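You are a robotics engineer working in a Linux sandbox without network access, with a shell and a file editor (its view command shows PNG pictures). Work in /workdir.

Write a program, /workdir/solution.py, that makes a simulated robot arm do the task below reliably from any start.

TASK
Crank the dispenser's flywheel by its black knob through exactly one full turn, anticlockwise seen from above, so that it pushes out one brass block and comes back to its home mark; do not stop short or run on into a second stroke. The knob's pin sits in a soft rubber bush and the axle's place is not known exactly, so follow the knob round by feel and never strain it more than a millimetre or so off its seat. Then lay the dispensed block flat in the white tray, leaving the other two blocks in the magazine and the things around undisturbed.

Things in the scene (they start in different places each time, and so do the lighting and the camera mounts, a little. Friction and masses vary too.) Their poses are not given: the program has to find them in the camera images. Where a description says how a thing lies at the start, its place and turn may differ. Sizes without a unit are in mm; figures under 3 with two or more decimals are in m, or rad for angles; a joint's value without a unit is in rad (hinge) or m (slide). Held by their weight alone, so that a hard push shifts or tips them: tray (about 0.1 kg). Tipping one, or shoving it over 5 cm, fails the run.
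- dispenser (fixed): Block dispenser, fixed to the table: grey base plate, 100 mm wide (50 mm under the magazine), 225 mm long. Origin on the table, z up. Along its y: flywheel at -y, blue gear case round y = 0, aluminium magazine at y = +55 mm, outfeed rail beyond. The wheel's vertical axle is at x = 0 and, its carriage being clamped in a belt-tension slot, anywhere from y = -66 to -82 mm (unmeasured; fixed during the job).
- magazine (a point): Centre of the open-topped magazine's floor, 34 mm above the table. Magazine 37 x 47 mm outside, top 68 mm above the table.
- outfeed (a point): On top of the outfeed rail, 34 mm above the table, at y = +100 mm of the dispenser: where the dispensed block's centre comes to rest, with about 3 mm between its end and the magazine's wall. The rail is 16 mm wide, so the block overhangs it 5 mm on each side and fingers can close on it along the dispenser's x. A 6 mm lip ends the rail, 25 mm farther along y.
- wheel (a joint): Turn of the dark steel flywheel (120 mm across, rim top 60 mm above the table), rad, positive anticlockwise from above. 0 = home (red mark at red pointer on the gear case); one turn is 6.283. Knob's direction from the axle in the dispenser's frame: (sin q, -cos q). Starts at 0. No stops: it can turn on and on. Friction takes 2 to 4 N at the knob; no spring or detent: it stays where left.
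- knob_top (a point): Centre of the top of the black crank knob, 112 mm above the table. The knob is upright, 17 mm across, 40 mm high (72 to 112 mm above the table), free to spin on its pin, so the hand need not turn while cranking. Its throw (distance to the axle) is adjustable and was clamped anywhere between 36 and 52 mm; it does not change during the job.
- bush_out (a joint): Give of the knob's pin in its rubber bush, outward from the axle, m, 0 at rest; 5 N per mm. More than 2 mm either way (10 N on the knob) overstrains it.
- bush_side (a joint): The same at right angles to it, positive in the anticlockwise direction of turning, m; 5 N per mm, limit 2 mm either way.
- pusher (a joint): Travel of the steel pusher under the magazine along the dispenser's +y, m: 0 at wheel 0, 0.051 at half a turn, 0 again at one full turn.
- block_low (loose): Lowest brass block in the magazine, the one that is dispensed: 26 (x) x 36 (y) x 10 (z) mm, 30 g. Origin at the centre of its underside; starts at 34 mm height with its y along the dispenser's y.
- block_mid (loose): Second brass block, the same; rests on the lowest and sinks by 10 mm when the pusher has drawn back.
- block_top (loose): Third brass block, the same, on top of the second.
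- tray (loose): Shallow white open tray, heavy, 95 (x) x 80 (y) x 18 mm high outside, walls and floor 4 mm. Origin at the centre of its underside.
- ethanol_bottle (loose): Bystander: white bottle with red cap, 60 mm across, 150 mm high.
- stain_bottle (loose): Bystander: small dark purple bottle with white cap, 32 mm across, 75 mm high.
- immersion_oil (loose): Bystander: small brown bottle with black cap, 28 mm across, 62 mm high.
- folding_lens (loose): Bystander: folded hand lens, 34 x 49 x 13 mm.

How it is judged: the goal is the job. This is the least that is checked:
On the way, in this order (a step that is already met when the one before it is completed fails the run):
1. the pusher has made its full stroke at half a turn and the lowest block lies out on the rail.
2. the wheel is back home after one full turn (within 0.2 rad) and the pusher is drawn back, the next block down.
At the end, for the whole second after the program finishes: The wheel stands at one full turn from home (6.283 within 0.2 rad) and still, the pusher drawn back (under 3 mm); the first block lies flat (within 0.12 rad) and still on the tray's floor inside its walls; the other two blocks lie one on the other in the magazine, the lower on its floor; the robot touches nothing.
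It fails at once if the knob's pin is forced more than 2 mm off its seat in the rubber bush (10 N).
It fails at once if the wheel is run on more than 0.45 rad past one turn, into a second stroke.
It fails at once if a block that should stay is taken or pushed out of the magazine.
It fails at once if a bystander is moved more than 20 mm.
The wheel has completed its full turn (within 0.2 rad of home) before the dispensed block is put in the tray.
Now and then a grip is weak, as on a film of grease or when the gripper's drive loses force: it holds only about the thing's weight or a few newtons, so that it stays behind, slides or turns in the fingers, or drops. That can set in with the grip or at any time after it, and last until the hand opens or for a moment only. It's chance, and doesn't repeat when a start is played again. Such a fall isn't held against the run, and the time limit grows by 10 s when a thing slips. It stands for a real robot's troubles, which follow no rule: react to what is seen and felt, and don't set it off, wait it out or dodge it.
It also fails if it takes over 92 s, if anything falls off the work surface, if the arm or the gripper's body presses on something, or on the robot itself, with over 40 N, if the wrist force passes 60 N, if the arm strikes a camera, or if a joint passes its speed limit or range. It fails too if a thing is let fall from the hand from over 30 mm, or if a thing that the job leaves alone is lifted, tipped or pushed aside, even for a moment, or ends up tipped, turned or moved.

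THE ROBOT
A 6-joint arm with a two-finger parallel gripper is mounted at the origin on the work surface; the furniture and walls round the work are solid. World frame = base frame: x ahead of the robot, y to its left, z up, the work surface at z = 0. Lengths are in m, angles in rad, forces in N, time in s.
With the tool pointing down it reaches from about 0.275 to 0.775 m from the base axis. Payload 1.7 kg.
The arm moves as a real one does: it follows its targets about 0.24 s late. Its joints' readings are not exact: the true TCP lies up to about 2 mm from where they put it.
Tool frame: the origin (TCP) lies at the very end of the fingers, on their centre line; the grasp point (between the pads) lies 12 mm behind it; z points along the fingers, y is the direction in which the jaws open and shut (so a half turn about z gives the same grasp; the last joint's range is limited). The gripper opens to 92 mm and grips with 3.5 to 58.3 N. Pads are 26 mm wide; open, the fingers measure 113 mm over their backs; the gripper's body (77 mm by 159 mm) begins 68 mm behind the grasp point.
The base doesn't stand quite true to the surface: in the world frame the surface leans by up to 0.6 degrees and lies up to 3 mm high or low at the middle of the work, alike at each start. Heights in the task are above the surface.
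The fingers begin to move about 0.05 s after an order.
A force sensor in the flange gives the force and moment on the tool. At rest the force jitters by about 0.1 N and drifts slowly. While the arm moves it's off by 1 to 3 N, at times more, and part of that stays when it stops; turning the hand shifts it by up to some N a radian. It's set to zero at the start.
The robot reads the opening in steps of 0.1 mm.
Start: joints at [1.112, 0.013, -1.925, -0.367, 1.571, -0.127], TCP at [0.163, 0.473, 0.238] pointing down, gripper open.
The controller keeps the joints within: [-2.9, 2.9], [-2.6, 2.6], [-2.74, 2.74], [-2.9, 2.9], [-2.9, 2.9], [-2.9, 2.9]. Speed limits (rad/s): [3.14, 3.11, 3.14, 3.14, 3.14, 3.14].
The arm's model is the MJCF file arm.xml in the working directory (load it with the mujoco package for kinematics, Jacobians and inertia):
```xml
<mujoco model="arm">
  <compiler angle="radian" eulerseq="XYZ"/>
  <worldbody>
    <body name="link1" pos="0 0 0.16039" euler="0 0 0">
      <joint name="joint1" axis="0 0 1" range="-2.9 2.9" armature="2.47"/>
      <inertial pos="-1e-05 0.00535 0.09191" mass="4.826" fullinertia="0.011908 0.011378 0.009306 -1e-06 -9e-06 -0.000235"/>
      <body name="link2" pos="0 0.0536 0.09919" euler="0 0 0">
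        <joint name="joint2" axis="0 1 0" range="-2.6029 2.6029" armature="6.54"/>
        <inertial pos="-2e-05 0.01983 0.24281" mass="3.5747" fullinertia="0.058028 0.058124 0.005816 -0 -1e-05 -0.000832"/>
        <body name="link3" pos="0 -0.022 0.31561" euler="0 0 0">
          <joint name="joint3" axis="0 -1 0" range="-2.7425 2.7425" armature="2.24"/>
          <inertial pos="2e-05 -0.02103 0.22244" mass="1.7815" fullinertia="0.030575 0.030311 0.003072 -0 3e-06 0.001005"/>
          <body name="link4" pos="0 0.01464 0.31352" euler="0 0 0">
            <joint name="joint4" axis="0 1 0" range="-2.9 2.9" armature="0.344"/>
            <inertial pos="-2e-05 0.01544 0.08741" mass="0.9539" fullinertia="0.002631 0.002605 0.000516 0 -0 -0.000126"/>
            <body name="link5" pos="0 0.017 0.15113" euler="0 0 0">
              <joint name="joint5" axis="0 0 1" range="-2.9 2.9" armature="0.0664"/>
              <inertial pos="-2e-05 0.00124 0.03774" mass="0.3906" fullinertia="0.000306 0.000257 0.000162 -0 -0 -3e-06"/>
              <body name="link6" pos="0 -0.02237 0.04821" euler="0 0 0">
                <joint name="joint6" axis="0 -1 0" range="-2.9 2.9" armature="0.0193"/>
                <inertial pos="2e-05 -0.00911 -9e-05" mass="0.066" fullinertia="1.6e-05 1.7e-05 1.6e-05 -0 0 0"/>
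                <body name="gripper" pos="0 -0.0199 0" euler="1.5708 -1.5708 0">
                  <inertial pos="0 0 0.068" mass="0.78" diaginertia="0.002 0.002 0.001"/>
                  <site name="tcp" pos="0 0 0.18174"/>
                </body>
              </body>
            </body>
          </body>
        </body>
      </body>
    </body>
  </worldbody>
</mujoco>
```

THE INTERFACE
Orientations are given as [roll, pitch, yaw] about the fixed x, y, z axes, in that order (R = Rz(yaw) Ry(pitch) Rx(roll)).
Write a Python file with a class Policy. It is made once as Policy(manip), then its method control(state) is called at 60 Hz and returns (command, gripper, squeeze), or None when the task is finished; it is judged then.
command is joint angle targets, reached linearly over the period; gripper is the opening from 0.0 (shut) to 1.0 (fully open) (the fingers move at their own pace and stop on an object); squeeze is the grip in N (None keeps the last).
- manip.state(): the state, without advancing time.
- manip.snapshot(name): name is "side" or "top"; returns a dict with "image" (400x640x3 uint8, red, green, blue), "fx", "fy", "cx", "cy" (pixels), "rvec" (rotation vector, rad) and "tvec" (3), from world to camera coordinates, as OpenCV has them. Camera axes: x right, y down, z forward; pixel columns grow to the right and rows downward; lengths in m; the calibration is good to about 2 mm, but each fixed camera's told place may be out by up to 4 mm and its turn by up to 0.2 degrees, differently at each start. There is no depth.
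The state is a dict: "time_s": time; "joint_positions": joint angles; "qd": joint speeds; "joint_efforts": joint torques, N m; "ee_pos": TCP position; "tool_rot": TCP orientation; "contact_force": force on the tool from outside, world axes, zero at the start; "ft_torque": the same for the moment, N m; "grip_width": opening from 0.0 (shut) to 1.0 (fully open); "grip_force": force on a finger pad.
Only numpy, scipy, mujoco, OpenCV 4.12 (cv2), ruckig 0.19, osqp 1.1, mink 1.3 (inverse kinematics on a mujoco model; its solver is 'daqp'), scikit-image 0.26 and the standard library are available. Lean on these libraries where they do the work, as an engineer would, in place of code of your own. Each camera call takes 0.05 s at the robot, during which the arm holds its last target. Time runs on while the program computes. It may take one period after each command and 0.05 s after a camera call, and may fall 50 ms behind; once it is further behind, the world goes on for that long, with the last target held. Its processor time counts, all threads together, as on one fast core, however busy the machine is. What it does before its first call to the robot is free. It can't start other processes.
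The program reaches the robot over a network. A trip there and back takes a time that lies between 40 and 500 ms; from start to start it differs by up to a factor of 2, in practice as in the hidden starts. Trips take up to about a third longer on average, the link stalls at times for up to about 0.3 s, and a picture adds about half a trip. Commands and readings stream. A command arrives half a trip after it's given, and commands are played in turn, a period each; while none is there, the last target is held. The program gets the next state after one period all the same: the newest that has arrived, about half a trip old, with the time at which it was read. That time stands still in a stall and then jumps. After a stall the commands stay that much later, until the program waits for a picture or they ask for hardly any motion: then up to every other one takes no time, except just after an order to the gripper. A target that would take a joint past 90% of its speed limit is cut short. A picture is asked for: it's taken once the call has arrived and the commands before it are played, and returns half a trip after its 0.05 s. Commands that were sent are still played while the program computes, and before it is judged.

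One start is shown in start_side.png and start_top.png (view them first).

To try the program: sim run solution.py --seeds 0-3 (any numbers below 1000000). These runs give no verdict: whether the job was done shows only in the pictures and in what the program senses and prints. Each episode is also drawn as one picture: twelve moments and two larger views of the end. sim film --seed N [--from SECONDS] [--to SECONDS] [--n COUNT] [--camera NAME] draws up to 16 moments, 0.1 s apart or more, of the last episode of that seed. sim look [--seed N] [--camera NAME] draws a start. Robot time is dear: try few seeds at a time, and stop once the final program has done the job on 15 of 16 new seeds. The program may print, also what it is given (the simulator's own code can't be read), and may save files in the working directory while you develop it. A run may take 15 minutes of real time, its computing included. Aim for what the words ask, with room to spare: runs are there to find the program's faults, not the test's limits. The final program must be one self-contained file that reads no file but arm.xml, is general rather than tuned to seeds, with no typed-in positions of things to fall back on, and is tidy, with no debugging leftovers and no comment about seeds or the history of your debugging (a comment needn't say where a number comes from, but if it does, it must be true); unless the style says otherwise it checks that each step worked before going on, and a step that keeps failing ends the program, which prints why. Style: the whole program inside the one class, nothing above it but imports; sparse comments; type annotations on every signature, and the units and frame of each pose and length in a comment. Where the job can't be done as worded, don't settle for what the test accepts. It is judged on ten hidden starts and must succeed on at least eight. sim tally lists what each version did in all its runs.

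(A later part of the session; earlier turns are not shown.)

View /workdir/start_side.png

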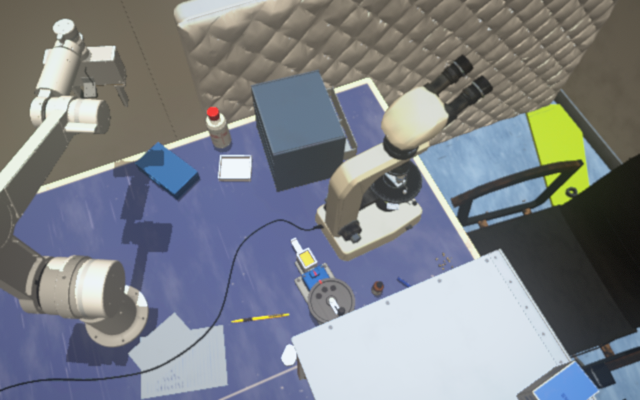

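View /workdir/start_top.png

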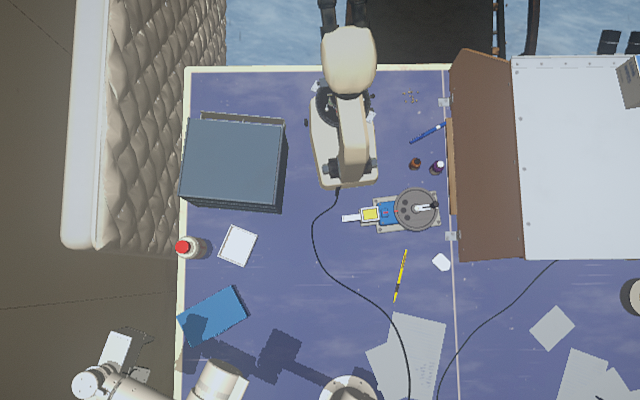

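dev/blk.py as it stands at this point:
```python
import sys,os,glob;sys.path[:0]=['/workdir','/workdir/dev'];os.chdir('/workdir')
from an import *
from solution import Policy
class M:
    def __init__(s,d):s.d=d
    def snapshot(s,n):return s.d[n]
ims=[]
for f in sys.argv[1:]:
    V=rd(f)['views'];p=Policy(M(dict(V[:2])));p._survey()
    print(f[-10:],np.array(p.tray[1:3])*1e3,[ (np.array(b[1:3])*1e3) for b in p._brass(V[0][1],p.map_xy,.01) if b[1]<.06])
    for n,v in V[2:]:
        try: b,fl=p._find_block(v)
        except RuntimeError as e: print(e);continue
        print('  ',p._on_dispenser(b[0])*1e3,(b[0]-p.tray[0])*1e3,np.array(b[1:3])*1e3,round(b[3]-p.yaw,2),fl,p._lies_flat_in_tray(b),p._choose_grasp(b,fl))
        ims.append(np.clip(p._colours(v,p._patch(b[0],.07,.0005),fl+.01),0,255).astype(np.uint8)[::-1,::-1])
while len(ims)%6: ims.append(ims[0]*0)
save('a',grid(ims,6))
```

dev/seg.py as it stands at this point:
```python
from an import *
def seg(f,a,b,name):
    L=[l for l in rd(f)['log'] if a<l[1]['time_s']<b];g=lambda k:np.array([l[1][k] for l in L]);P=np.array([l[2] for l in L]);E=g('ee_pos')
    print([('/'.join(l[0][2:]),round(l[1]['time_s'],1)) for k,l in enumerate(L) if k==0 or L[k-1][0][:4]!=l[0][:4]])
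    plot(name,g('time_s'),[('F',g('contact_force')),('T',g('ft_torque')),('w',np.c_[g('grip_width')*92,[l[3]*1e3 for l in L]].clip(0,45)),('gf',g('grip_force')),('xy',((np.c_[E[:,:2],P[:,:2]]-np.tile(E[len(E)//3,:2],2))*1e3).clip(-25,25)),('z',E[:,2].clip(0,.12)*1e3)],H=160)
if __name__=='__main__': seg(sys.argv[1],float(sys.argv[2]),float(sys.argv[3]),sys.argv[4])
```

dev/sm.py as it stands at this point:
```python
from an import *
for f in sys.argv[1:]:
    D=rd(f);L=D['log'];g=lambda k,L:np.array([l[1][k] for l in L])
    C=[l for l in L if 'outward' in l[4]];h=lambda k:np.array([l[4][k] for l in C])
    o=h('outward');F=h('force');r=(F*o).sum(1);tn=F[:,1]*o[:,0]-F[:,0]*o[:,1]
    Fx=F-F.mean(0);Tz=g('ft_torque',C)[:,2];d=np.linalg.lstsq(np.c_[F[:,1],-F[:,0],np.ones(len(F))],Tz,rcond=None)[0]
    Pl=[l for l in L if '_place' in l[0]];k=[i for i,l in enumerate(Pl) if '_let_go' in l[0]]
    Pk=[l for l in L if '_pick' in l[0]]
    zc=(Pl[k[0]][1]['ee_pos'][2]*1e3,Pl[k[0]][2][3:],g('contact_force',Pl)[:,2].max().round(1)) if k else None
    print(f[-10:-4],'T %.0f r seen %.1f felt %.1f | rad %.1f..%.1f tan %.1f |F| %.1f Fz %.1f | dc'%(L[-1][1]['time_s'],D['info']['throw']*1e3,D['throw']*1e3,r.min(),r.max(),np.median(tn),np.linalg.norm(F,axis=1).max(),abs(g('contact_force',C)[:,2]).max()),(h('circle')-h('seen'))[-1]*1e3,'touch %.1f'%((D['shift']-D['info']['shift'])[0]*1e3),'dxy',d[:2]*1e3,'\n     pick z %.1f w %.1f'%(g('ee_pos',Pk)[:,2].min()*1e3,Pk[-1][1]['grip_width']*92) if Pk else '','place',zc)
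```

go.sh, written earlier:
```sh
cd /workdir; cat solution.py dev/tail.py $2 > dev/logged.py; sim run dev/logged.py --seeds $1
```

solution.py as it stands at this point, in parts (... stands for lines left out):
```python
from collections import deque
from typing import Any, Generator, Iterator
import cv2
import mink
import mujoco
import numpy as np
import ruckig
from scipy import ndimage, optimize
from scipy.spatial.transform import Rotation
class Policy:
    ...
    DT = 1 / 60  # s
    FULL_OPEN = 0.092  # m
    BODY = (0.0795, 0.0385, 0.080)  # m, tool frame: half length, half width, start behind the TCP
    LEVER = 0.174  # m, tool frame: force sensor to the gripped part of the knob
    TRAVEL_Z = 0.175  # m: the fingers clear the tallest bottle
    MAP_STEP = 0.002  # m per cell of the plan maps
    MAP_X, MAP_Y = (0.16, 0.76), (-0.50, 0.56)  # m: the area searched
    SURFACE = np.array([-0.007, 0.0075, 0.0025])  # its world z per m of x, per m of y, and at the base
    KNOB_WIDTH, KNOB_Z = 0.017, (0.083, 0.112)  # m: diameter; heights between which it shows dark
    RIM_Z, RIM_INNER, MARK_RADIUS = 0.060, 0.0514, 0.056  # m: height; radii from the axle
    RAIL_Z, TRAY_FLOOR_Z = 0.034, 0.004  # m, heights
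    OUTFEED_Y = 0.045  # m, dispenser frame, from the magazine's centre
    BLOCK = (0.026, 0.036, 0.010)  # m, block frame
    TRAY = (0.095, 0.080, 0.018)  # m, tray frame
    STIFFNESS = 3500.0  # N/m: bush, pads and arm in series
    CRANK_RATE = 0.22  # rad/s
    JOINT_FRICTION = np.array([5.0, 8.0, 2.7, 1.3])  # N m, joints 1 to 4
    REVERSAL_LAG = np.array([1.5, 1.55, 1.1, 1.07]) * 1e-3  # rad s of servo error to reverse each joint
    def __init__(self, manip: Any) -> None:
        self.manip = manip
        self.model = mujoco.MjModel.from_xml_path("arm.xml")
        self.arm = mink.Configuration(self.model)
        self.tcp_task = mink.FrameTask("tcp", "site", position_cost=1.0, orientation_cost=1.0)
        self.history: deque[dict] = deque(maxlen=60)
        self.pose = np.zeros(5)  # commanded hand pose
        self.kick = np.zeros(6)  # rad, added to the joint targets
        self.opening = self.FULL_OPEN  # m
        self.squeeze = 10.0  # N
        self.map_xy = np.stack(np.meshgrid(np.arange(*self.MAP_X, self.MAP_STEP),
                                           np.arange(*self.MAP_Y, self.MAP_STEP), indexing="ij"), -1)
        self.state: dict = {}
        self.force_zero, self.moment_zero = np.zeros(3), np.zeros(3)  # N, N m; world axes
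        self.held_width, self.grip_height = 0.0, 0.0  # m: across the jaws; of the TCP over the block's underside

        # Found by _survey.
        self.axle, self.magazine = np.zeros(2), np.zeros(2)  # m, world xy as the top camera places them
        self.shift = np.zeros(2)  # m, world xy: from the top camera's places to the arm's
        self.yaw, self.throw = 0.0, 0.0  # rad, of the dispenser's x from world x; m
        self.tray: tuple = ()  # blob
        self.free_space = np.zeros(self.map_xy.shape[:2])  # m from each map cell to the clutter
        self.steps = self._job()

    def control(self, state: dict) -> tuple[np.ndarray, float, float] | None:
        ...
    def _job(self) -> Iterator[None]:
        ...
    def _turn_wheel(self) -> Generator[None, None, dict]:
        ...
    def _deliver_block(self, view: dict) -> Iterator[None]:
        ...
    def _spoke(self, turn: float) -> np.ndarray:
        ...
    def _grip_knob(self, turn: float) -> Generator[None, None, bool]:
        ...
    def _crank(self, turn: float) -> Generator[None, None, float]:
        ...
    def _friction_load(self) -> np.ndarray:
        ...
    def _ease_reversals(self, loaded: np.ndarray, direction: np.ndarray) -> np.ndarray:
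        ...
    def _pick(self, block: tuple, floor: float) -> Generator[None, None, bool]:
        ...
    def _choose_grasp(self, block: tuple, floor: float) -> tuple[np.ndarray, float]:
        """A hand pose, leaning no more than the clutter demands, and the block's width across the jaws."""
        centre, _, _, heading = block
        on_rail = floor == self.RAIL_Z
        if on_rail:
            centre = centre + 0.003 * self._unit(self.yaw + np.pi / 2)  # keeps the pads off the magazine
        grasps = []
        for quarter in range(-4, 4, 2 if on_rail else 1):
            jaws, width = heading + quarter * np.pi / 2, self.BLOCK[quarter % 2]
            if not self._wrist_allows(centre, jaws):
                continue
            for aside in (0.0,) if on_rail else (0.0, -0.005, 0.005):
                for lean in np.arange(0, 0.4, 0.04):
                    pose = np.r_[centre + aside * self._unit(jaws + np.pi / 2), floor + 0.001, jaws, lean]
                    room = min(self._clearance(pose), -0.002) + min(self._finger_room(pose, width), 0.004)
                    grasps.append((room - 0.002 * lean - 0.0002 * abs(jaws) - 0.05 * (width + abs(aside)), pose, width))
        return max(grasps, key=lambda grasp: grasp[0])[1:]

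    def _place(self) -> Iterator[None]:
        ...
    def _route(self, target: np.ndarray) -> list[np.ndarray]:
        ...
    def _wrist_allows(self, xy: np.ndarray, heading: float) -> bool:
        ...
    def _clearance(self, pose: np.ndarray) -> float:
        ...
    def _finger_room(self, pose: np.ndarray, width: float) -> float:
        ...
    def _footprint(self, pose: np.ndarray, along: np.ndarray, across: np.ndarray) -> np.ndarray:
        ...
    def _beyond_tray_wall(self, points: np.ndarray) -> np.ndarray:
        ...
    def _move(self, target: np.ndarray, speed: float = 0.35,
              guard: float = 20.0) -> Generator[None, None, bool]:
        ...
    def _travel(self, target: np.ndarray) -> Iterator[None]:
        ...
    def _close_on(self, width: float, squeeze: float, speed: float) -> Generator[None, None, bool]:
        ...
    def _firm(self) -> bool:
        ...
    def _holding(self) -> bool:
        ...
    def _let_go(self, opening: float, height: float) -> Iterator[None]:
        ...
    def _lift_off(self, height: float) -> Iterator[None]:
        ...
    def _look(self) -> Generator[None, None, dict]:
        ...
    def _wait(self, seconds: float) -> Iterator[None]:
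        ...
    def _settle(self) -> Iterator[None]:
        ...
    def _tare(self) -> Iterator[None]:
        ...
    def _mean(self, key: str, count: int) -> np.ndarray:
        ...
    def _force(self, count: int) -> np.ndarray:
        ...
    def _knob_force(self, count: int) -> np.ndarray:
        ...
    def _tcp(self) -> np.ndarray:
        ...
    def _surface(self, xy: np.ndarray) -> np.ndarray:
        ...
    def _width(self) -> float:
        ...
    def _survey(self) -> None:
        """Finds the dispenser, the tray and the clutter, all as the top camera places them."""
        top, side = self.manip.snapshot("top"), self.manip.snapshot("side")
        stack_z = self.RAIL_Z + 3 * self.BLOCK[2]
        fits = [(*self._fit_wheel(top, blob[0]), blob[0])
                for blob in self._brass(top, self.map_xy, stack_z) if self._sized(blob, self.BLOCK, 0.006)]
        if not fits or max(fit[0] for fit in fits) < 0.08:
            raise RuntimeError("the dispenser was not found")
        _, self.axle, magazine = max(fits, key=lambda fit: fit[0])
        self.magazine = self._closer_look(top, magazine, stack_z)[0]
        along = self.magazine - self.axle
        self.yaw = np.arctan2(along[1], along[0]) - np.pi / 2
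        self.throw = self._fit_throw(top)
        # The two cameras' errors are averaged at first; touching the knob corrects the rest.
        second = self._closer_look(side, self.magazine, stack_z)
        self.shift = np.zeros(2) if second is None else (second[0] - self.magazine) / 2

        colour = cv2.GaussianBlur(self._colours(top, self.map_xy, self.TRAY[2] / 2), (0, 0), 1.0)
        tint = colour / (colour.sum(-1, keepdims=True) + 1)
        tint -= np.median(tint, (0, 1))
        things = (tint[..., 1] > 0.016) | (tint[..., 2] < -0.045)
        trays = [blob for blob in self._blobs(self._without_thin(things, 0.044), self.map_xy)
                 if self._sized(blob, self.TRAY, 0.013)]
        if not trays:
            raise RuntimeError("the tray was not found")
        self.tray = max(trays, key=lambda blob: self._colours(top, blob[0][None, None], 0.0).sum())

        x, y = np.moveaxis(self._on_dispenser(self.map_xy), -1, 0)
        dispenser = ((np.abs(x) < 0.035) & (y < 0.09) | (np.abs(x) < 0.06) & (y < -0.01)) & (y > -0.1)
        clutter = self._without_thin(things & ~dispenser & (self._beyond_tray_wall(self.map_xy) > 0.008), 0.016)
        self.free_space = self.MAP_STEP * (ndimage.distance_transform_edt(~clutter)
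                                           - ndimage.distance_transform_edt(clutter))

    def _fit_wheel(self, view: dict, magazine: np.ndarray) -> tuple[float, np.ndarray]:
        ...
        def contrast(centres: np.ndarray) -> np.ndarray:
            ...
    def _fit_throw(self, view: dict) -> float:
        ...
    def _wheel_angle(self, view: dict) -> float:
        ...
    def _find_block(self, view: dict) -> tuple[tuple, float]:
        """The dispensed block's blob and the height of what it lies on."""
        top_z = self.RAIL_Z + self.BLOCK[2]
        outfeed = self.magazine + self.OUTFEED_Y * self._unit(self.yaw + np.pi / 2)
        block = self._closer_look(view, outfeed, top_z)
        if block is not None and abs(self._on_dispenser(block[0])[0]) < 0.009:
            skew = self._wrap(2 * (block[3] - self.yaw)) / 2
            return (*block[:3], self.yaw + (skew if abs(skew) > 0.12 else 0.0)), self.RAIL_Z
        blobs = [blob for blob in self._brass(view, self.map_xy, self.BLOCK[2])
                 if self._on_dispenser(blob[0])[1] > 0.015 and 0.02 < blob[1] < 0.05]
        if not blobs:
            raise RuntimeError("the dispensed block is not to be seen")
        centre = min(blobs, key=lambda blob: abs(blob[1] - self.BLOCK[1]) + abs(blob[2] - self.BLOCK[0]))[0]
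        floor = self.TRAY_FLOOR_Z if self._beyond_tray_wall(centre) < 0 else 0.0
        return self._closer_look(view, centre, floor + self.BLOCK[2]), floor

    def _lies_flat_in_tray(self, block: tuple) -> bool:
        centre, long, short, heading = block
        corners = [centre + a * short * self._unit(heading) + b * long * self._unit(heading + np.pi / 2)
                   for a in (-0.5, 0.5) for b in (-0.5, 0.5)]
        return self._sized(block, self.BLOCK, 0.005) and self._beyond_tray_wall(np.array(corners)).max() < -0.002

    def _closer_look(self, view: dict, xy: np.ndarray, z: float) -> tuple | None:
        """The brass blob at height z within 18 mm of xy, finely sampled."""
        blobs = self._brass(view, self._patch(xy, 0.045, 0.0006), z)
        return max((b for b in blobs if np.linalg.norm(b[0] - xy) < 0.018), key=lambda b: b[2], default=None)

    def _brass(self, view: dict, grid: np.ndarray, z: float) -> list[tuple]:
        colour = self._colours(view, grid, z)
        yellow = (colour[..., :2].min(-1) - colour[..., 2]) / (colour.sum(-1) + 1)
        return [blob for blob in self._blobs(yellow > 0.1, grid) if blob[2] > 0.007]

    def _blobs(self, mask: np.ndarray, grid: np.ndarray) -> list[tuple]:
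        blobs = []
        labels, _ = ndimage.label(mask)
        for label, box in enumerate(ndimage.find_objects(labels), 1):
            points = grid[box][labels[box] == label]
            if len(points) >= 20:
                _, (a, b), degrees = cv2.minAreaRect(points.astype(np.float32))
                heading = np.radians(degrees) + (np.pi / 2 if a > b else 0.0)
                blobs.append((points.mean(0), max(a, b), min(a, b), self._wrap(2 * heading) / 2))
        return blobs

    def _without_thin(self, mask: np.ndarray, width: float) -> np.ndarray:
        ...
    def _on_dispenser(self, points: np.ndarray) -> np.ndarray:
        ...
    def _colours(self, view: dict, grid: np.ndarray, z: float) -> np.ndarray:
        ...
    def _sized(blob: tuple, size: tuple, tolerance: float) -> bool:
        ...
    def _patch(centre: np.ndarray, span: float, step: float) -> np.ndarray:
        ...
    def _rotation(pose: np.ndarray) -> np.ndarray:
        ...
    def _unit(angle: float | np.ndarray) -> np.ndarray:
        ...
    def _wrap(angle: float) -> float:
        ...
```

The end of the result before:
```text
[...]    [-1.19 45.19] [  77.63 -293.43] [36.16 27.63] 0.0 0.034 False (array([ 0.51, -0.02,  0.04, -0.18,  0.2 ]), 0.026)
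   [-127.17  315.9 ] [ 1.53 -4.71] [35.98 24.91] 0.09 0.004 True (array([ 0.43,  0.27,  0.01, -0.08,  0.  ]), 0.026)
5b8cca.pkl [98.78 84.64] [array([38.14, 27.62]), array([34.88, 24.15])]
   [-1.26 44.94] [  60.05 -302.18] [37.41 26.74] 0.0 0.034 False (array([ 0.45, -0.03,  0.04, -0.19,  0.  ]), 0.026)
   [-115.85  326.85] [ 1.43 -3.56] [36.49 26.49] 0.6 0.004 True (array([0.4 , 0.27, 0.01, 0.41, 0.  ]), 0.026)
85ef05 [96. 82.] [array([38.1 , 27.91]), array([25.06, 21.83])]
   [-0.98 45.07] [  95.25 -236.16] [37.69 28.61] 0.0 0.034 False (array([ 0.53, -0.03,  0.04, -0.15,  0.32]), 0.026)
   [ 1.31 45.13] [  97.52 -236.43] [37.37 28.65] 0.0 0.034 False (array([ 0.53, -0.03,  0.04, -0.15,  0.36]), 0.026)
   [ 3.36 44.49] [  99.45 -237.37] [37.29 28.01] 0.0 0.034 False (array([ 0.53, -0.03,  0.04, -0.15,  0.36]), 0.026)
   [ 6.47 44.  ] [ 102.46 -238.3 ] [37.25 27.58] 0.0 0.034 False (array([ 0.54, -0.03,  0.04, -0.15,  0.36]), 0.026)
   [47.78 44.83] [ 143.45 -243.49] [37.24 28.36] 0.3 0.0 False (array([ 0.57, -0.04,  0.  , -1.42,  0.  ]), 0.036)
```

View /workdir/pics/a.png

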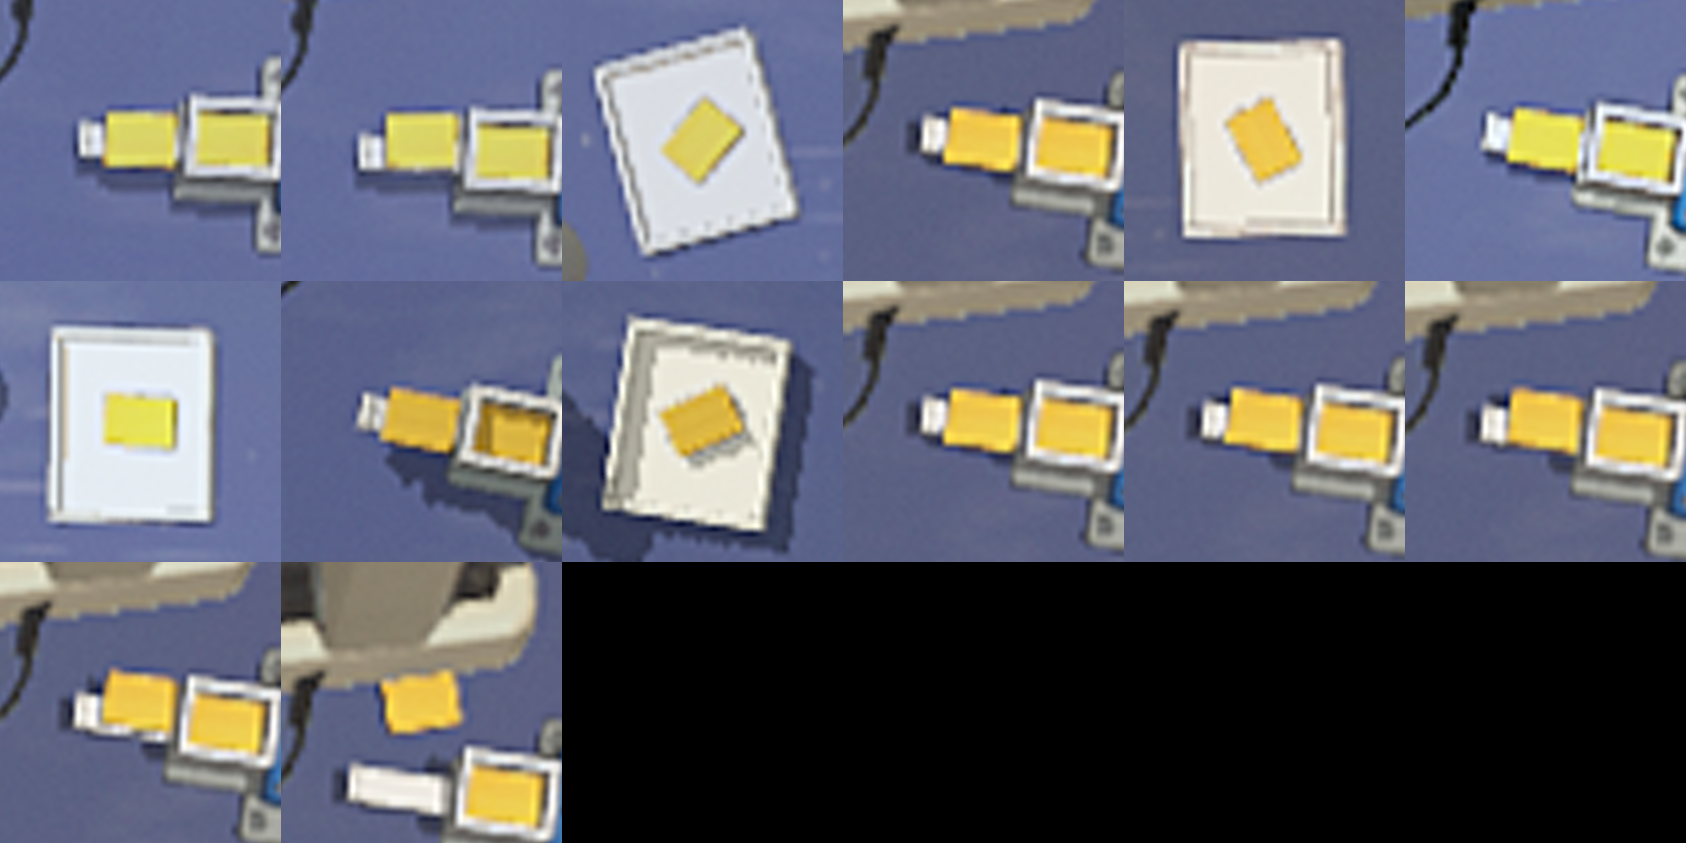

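```bash
cd /workdir; python - <<'E'
s=open('solution.py').read()
def rep(a,b):
    global s
    assert s.count(a)==1,(a,s.count(a)); s=s.replace(a,b)
def span(a,b,new):
    global s
    i=s.index(a);j=s.index(b,i);s=s[:i]+new+s[j:]
span("    def _brass(","    def _blobs",'''    def _brass(self, view: dict, grid: np.ndarray, z: float) -> np.ndarray:
        colour = self._colours(view, grid, z)
        return (colour[..., :2].min(-1) - colour[..., 2]) / (colour.sum(-1) + 1) > 0.1

''')
rep('''        blobs = self._brass(view, self._patch(xy, 0.045, 0.0006), z)
''','''        patch = self._patch(xy, 0.045, 0.0006)
        blobs = [blob for blob in self._blobs(self._brass(view, patch, z), patch) if blob[2] > 0.007]
''')
rep('''        fits = [(*self._fit_wheel(top, blob[0]), blob[0])
                for blob in self._brass(top, self.map_xy, stack_z) if self._sized(blob, self.BLOCK, 0.006)]
''','''        fits = [(*self._fit_wheel(top, blob[0]), blob[0])
                for blob in self._blobs(self._brass(top, self.map_xy, stack_z), self.map_xy)
                if self._sized(blob, self.BLOCK, 0.008)]
''')
rep('''        self.throw = self._fit_throw(top)
''','''        self.throw = self._fit_throw(top)
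        self.brass_at_start = ndimage.binary_dilation(self._brass(top, self.map_xy, self.BLOCK[2]), iterations=3)
''')
rep('''        self.steps = self._job()
''','''        self.brass_at_start = np.zeros(self.map_xy.shape[:2], bool)
        self.steps = self._job()
''')
span("        blobs = [blob for blob in self._brass(view, self.map_xy","    def _lies_flat",'''        fresh = self._brass(view, self.map_xy, self.BLOCK[2]) & ~self.brass_at_start
        for centre, long, _, _ in sorted(self._blobs(fresh, self.map_xy), key=lambda blob: -blob[2]):
            floor = self.TRAY_FLOOR_Z if self._beyond_tray_wall(centre) < 0 else 0.0
            block = self._closer_look(view, centre, floor + self.BLOCK[2])
            if block is not None and 0.02 < long < 0.05:
                return block, floor
        raise RuntimeError("the dispensed block is not to be seen")

''')
rep('''                    grasps.append((room - 0.002 * lean - 0.0002 * abs(jaws) - 0.05 * (width + abs(aside)), pose, width))
        return max(grasps, key=lambda grasp: grasp[0])[1:]
''','''                    cost = 0.002 * lean + 0.0002 * abs(jaws) + 0.05 * (width + abs(aside))
                    grasps.append((room - cost, pose, width))
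        _, pose, width = max(grasps, key=lambda grasp: grasp[0])
        if self._clearance(pose) < -0.012:
            raise RuntimeError("there is no room for the hand where the block lies")
        return pose, width
''')
open('solution.py','w').write(s)
E
cat > dev/inj.py <<'E'

P1=Policy
class Policy(P1):
    faked=False; misplaced=False
    def _firm(s):
        f=s.steps
        while f is not None and f.gi_frame is not None and f.gi_code.co_name!='_crank': f=f.gi_yieldfrom
        return super()._firm()
    def _crank(s,turn):
        g=super()._crank(turn)
        while True:
            try: next(g)
            except StopIteration as e: s.bad=False; return e.value
            if not s.faked and g.gi_frame.f_locals['felt']>(1.6 if s.yaw<0 else 3.9): s.faked=True; s.bad=True
            yield
    bad=False
    def _firm(s): return not s.bad and super()._firm()
    def _place(s):
        t=s.tray
        if not s.misplaced:
            s.misplaced=True
            off=np.array([-.02,-.10]) if s.yaw<0 else -0.034*s._unit(t[3])
            s.tray=(t[0]+off,*t[1:])
        yield from super()._place()
        s.tray=t
E
bash dev/go.sh 0,1 dev/inj.py; sed -i 's/^    print(f\[-10:\],np.array(p.tray.*/    print(f)/' dev/blk.py; python dev/blk.py $(ls -t data/r_*|head -2)
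```

View /workdir/pics/a.png

```text
seed 0: stopped at 92.01 s: out of time (92.01 s, 0.47 s of it while the program computed)
  peaks (forces smoothed over 0.04 s; joint_speed as a share of its limit): {'wrist_N': 6.38, 'joint_speed': 0.4}
  printed:
    The knob is slipping or binding: taking a new hold.
    The wheel stands at 1.658 rad.
    /workdir/data/r_1158f7.pkl
    The wheel stands at 6.283 rad.
seed 1: ran (82.27 s, 0.47 s of it while the program computed)
  peaks (forces smoothed over 0.04 s; joint_speed as a share of its limit): {'wrist_N': 5.68, 'joint_speed': 0.38}
  printed:
    The knob is slipping or binding: taking a new hold.
    /workdir/data/r_f77844.pkl
    The wheel stands at 3.944 rad.
    The wheel stands at 6.283 rad.
    Done: the wheel is home after one turn and the block lies in the tray.
seed 0 drawn, picture: /workdir/pics/film_27_0.png
seed 1 drawn, picture: /workdir/pics/film_27_1.png
2 run
data/r_1158f7.pkl
   [-0.83 27.3 ] [  61.22 -198.72] [27.98  8.91] 1.55 0.034 False (array([ 0.5 , -0.03,  0.04, -1.79,  0.  ]), 0.026)
   [-0.88 44.77] [  64.58 -181.58] [36.94 28.1 ] 0.0 0.034 False (array([ 0.51, -0.02,  0.04, -0.2 ,  0.04]), 0.026)
   [-97.83 105.14] [ -18.66 -103.39] [37.03 27.2 ] 0.33 0.0 False (array([0.42, 0.06, 0.  , 0.13, 0.  ]), 0.026)
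data/r_f77844.pkl
   [-1.07 45.45] [ 114.58 -265.37] [38.24 27.77] 0.0 0.034 False (array([ 0.49, -0.01,  0.04,  0.18,  0.  ]), 0.026)
   [-1.05 45.42] [ 114.61 -265.39] [38.24 27.65] 0.0 0.034 False (array([ 0.49, -0.01,  0.04,  0.18,  0.  ]), 0.026)
   [-65.89 340.72] [-0.88 14.01] [36.37 26.45] 0.43 0.004 True (array([0.38, 0.27, 0.01, 0.6 , 0.  ]), 0.026)
```

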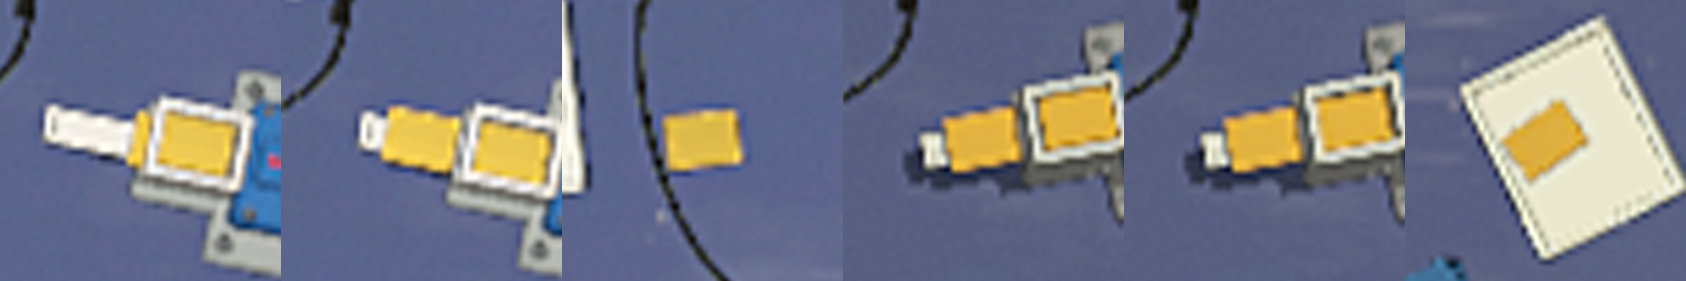

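```bash
cd /workdir/dev; python seg.py 1158f7 16 34 a; python seg.py 1158f7 76 92 d; python sm.py 1158f7 f77844
```

View /workdir/pics/a.png

View /workdir/pics/d.png

```text
[('_crank', 16.0), ('_let_go/_wait', 19.8), ('_let_go/_lift_off', 20.1), ('_look/_travel/_move', 21.8), ('_look/_wait', 23.8), ('_grip_knob/_travel/_move', 24.0), ('_grip_knob/_move', 26.3), ('_grip_knob/_settle', 27.9), ('_grip_knob/_tare/_wait', 28.4), ('_grip_knob', 28.4), ('_grip_knob/_close_on/_wait', 31.1), ('_crank', 31.7)]
[('_place/_place/_let_go/_lift_off', 76.0), ('_look/_travel/_move', 77.1), ('_look/_wait', 79.5), ('_pick/_travel/_move', 79.8), ('_pick/_settle', 82.5), ('_pick/_move', 83.5), ('_pick/_close_on', 86.5), ('_pick/_lift_off', 87.5), ('_pick/_wait', 88.9), ('_place/_place/_move', 89.3)]
Traceback (most recent call last):
  File "/workdir/dev/sm.py", line 5, in <module>
    o=h('outward');F=h('force');r=(F*o).sum(1);tn=F[:,1]*o[:,0]-F[:,0]*o[:,1]
                                  ~~~~~~~~~^^^
numpy.exceptions.AxisError: axis 1 is out of bounds for array of dimension 1
```

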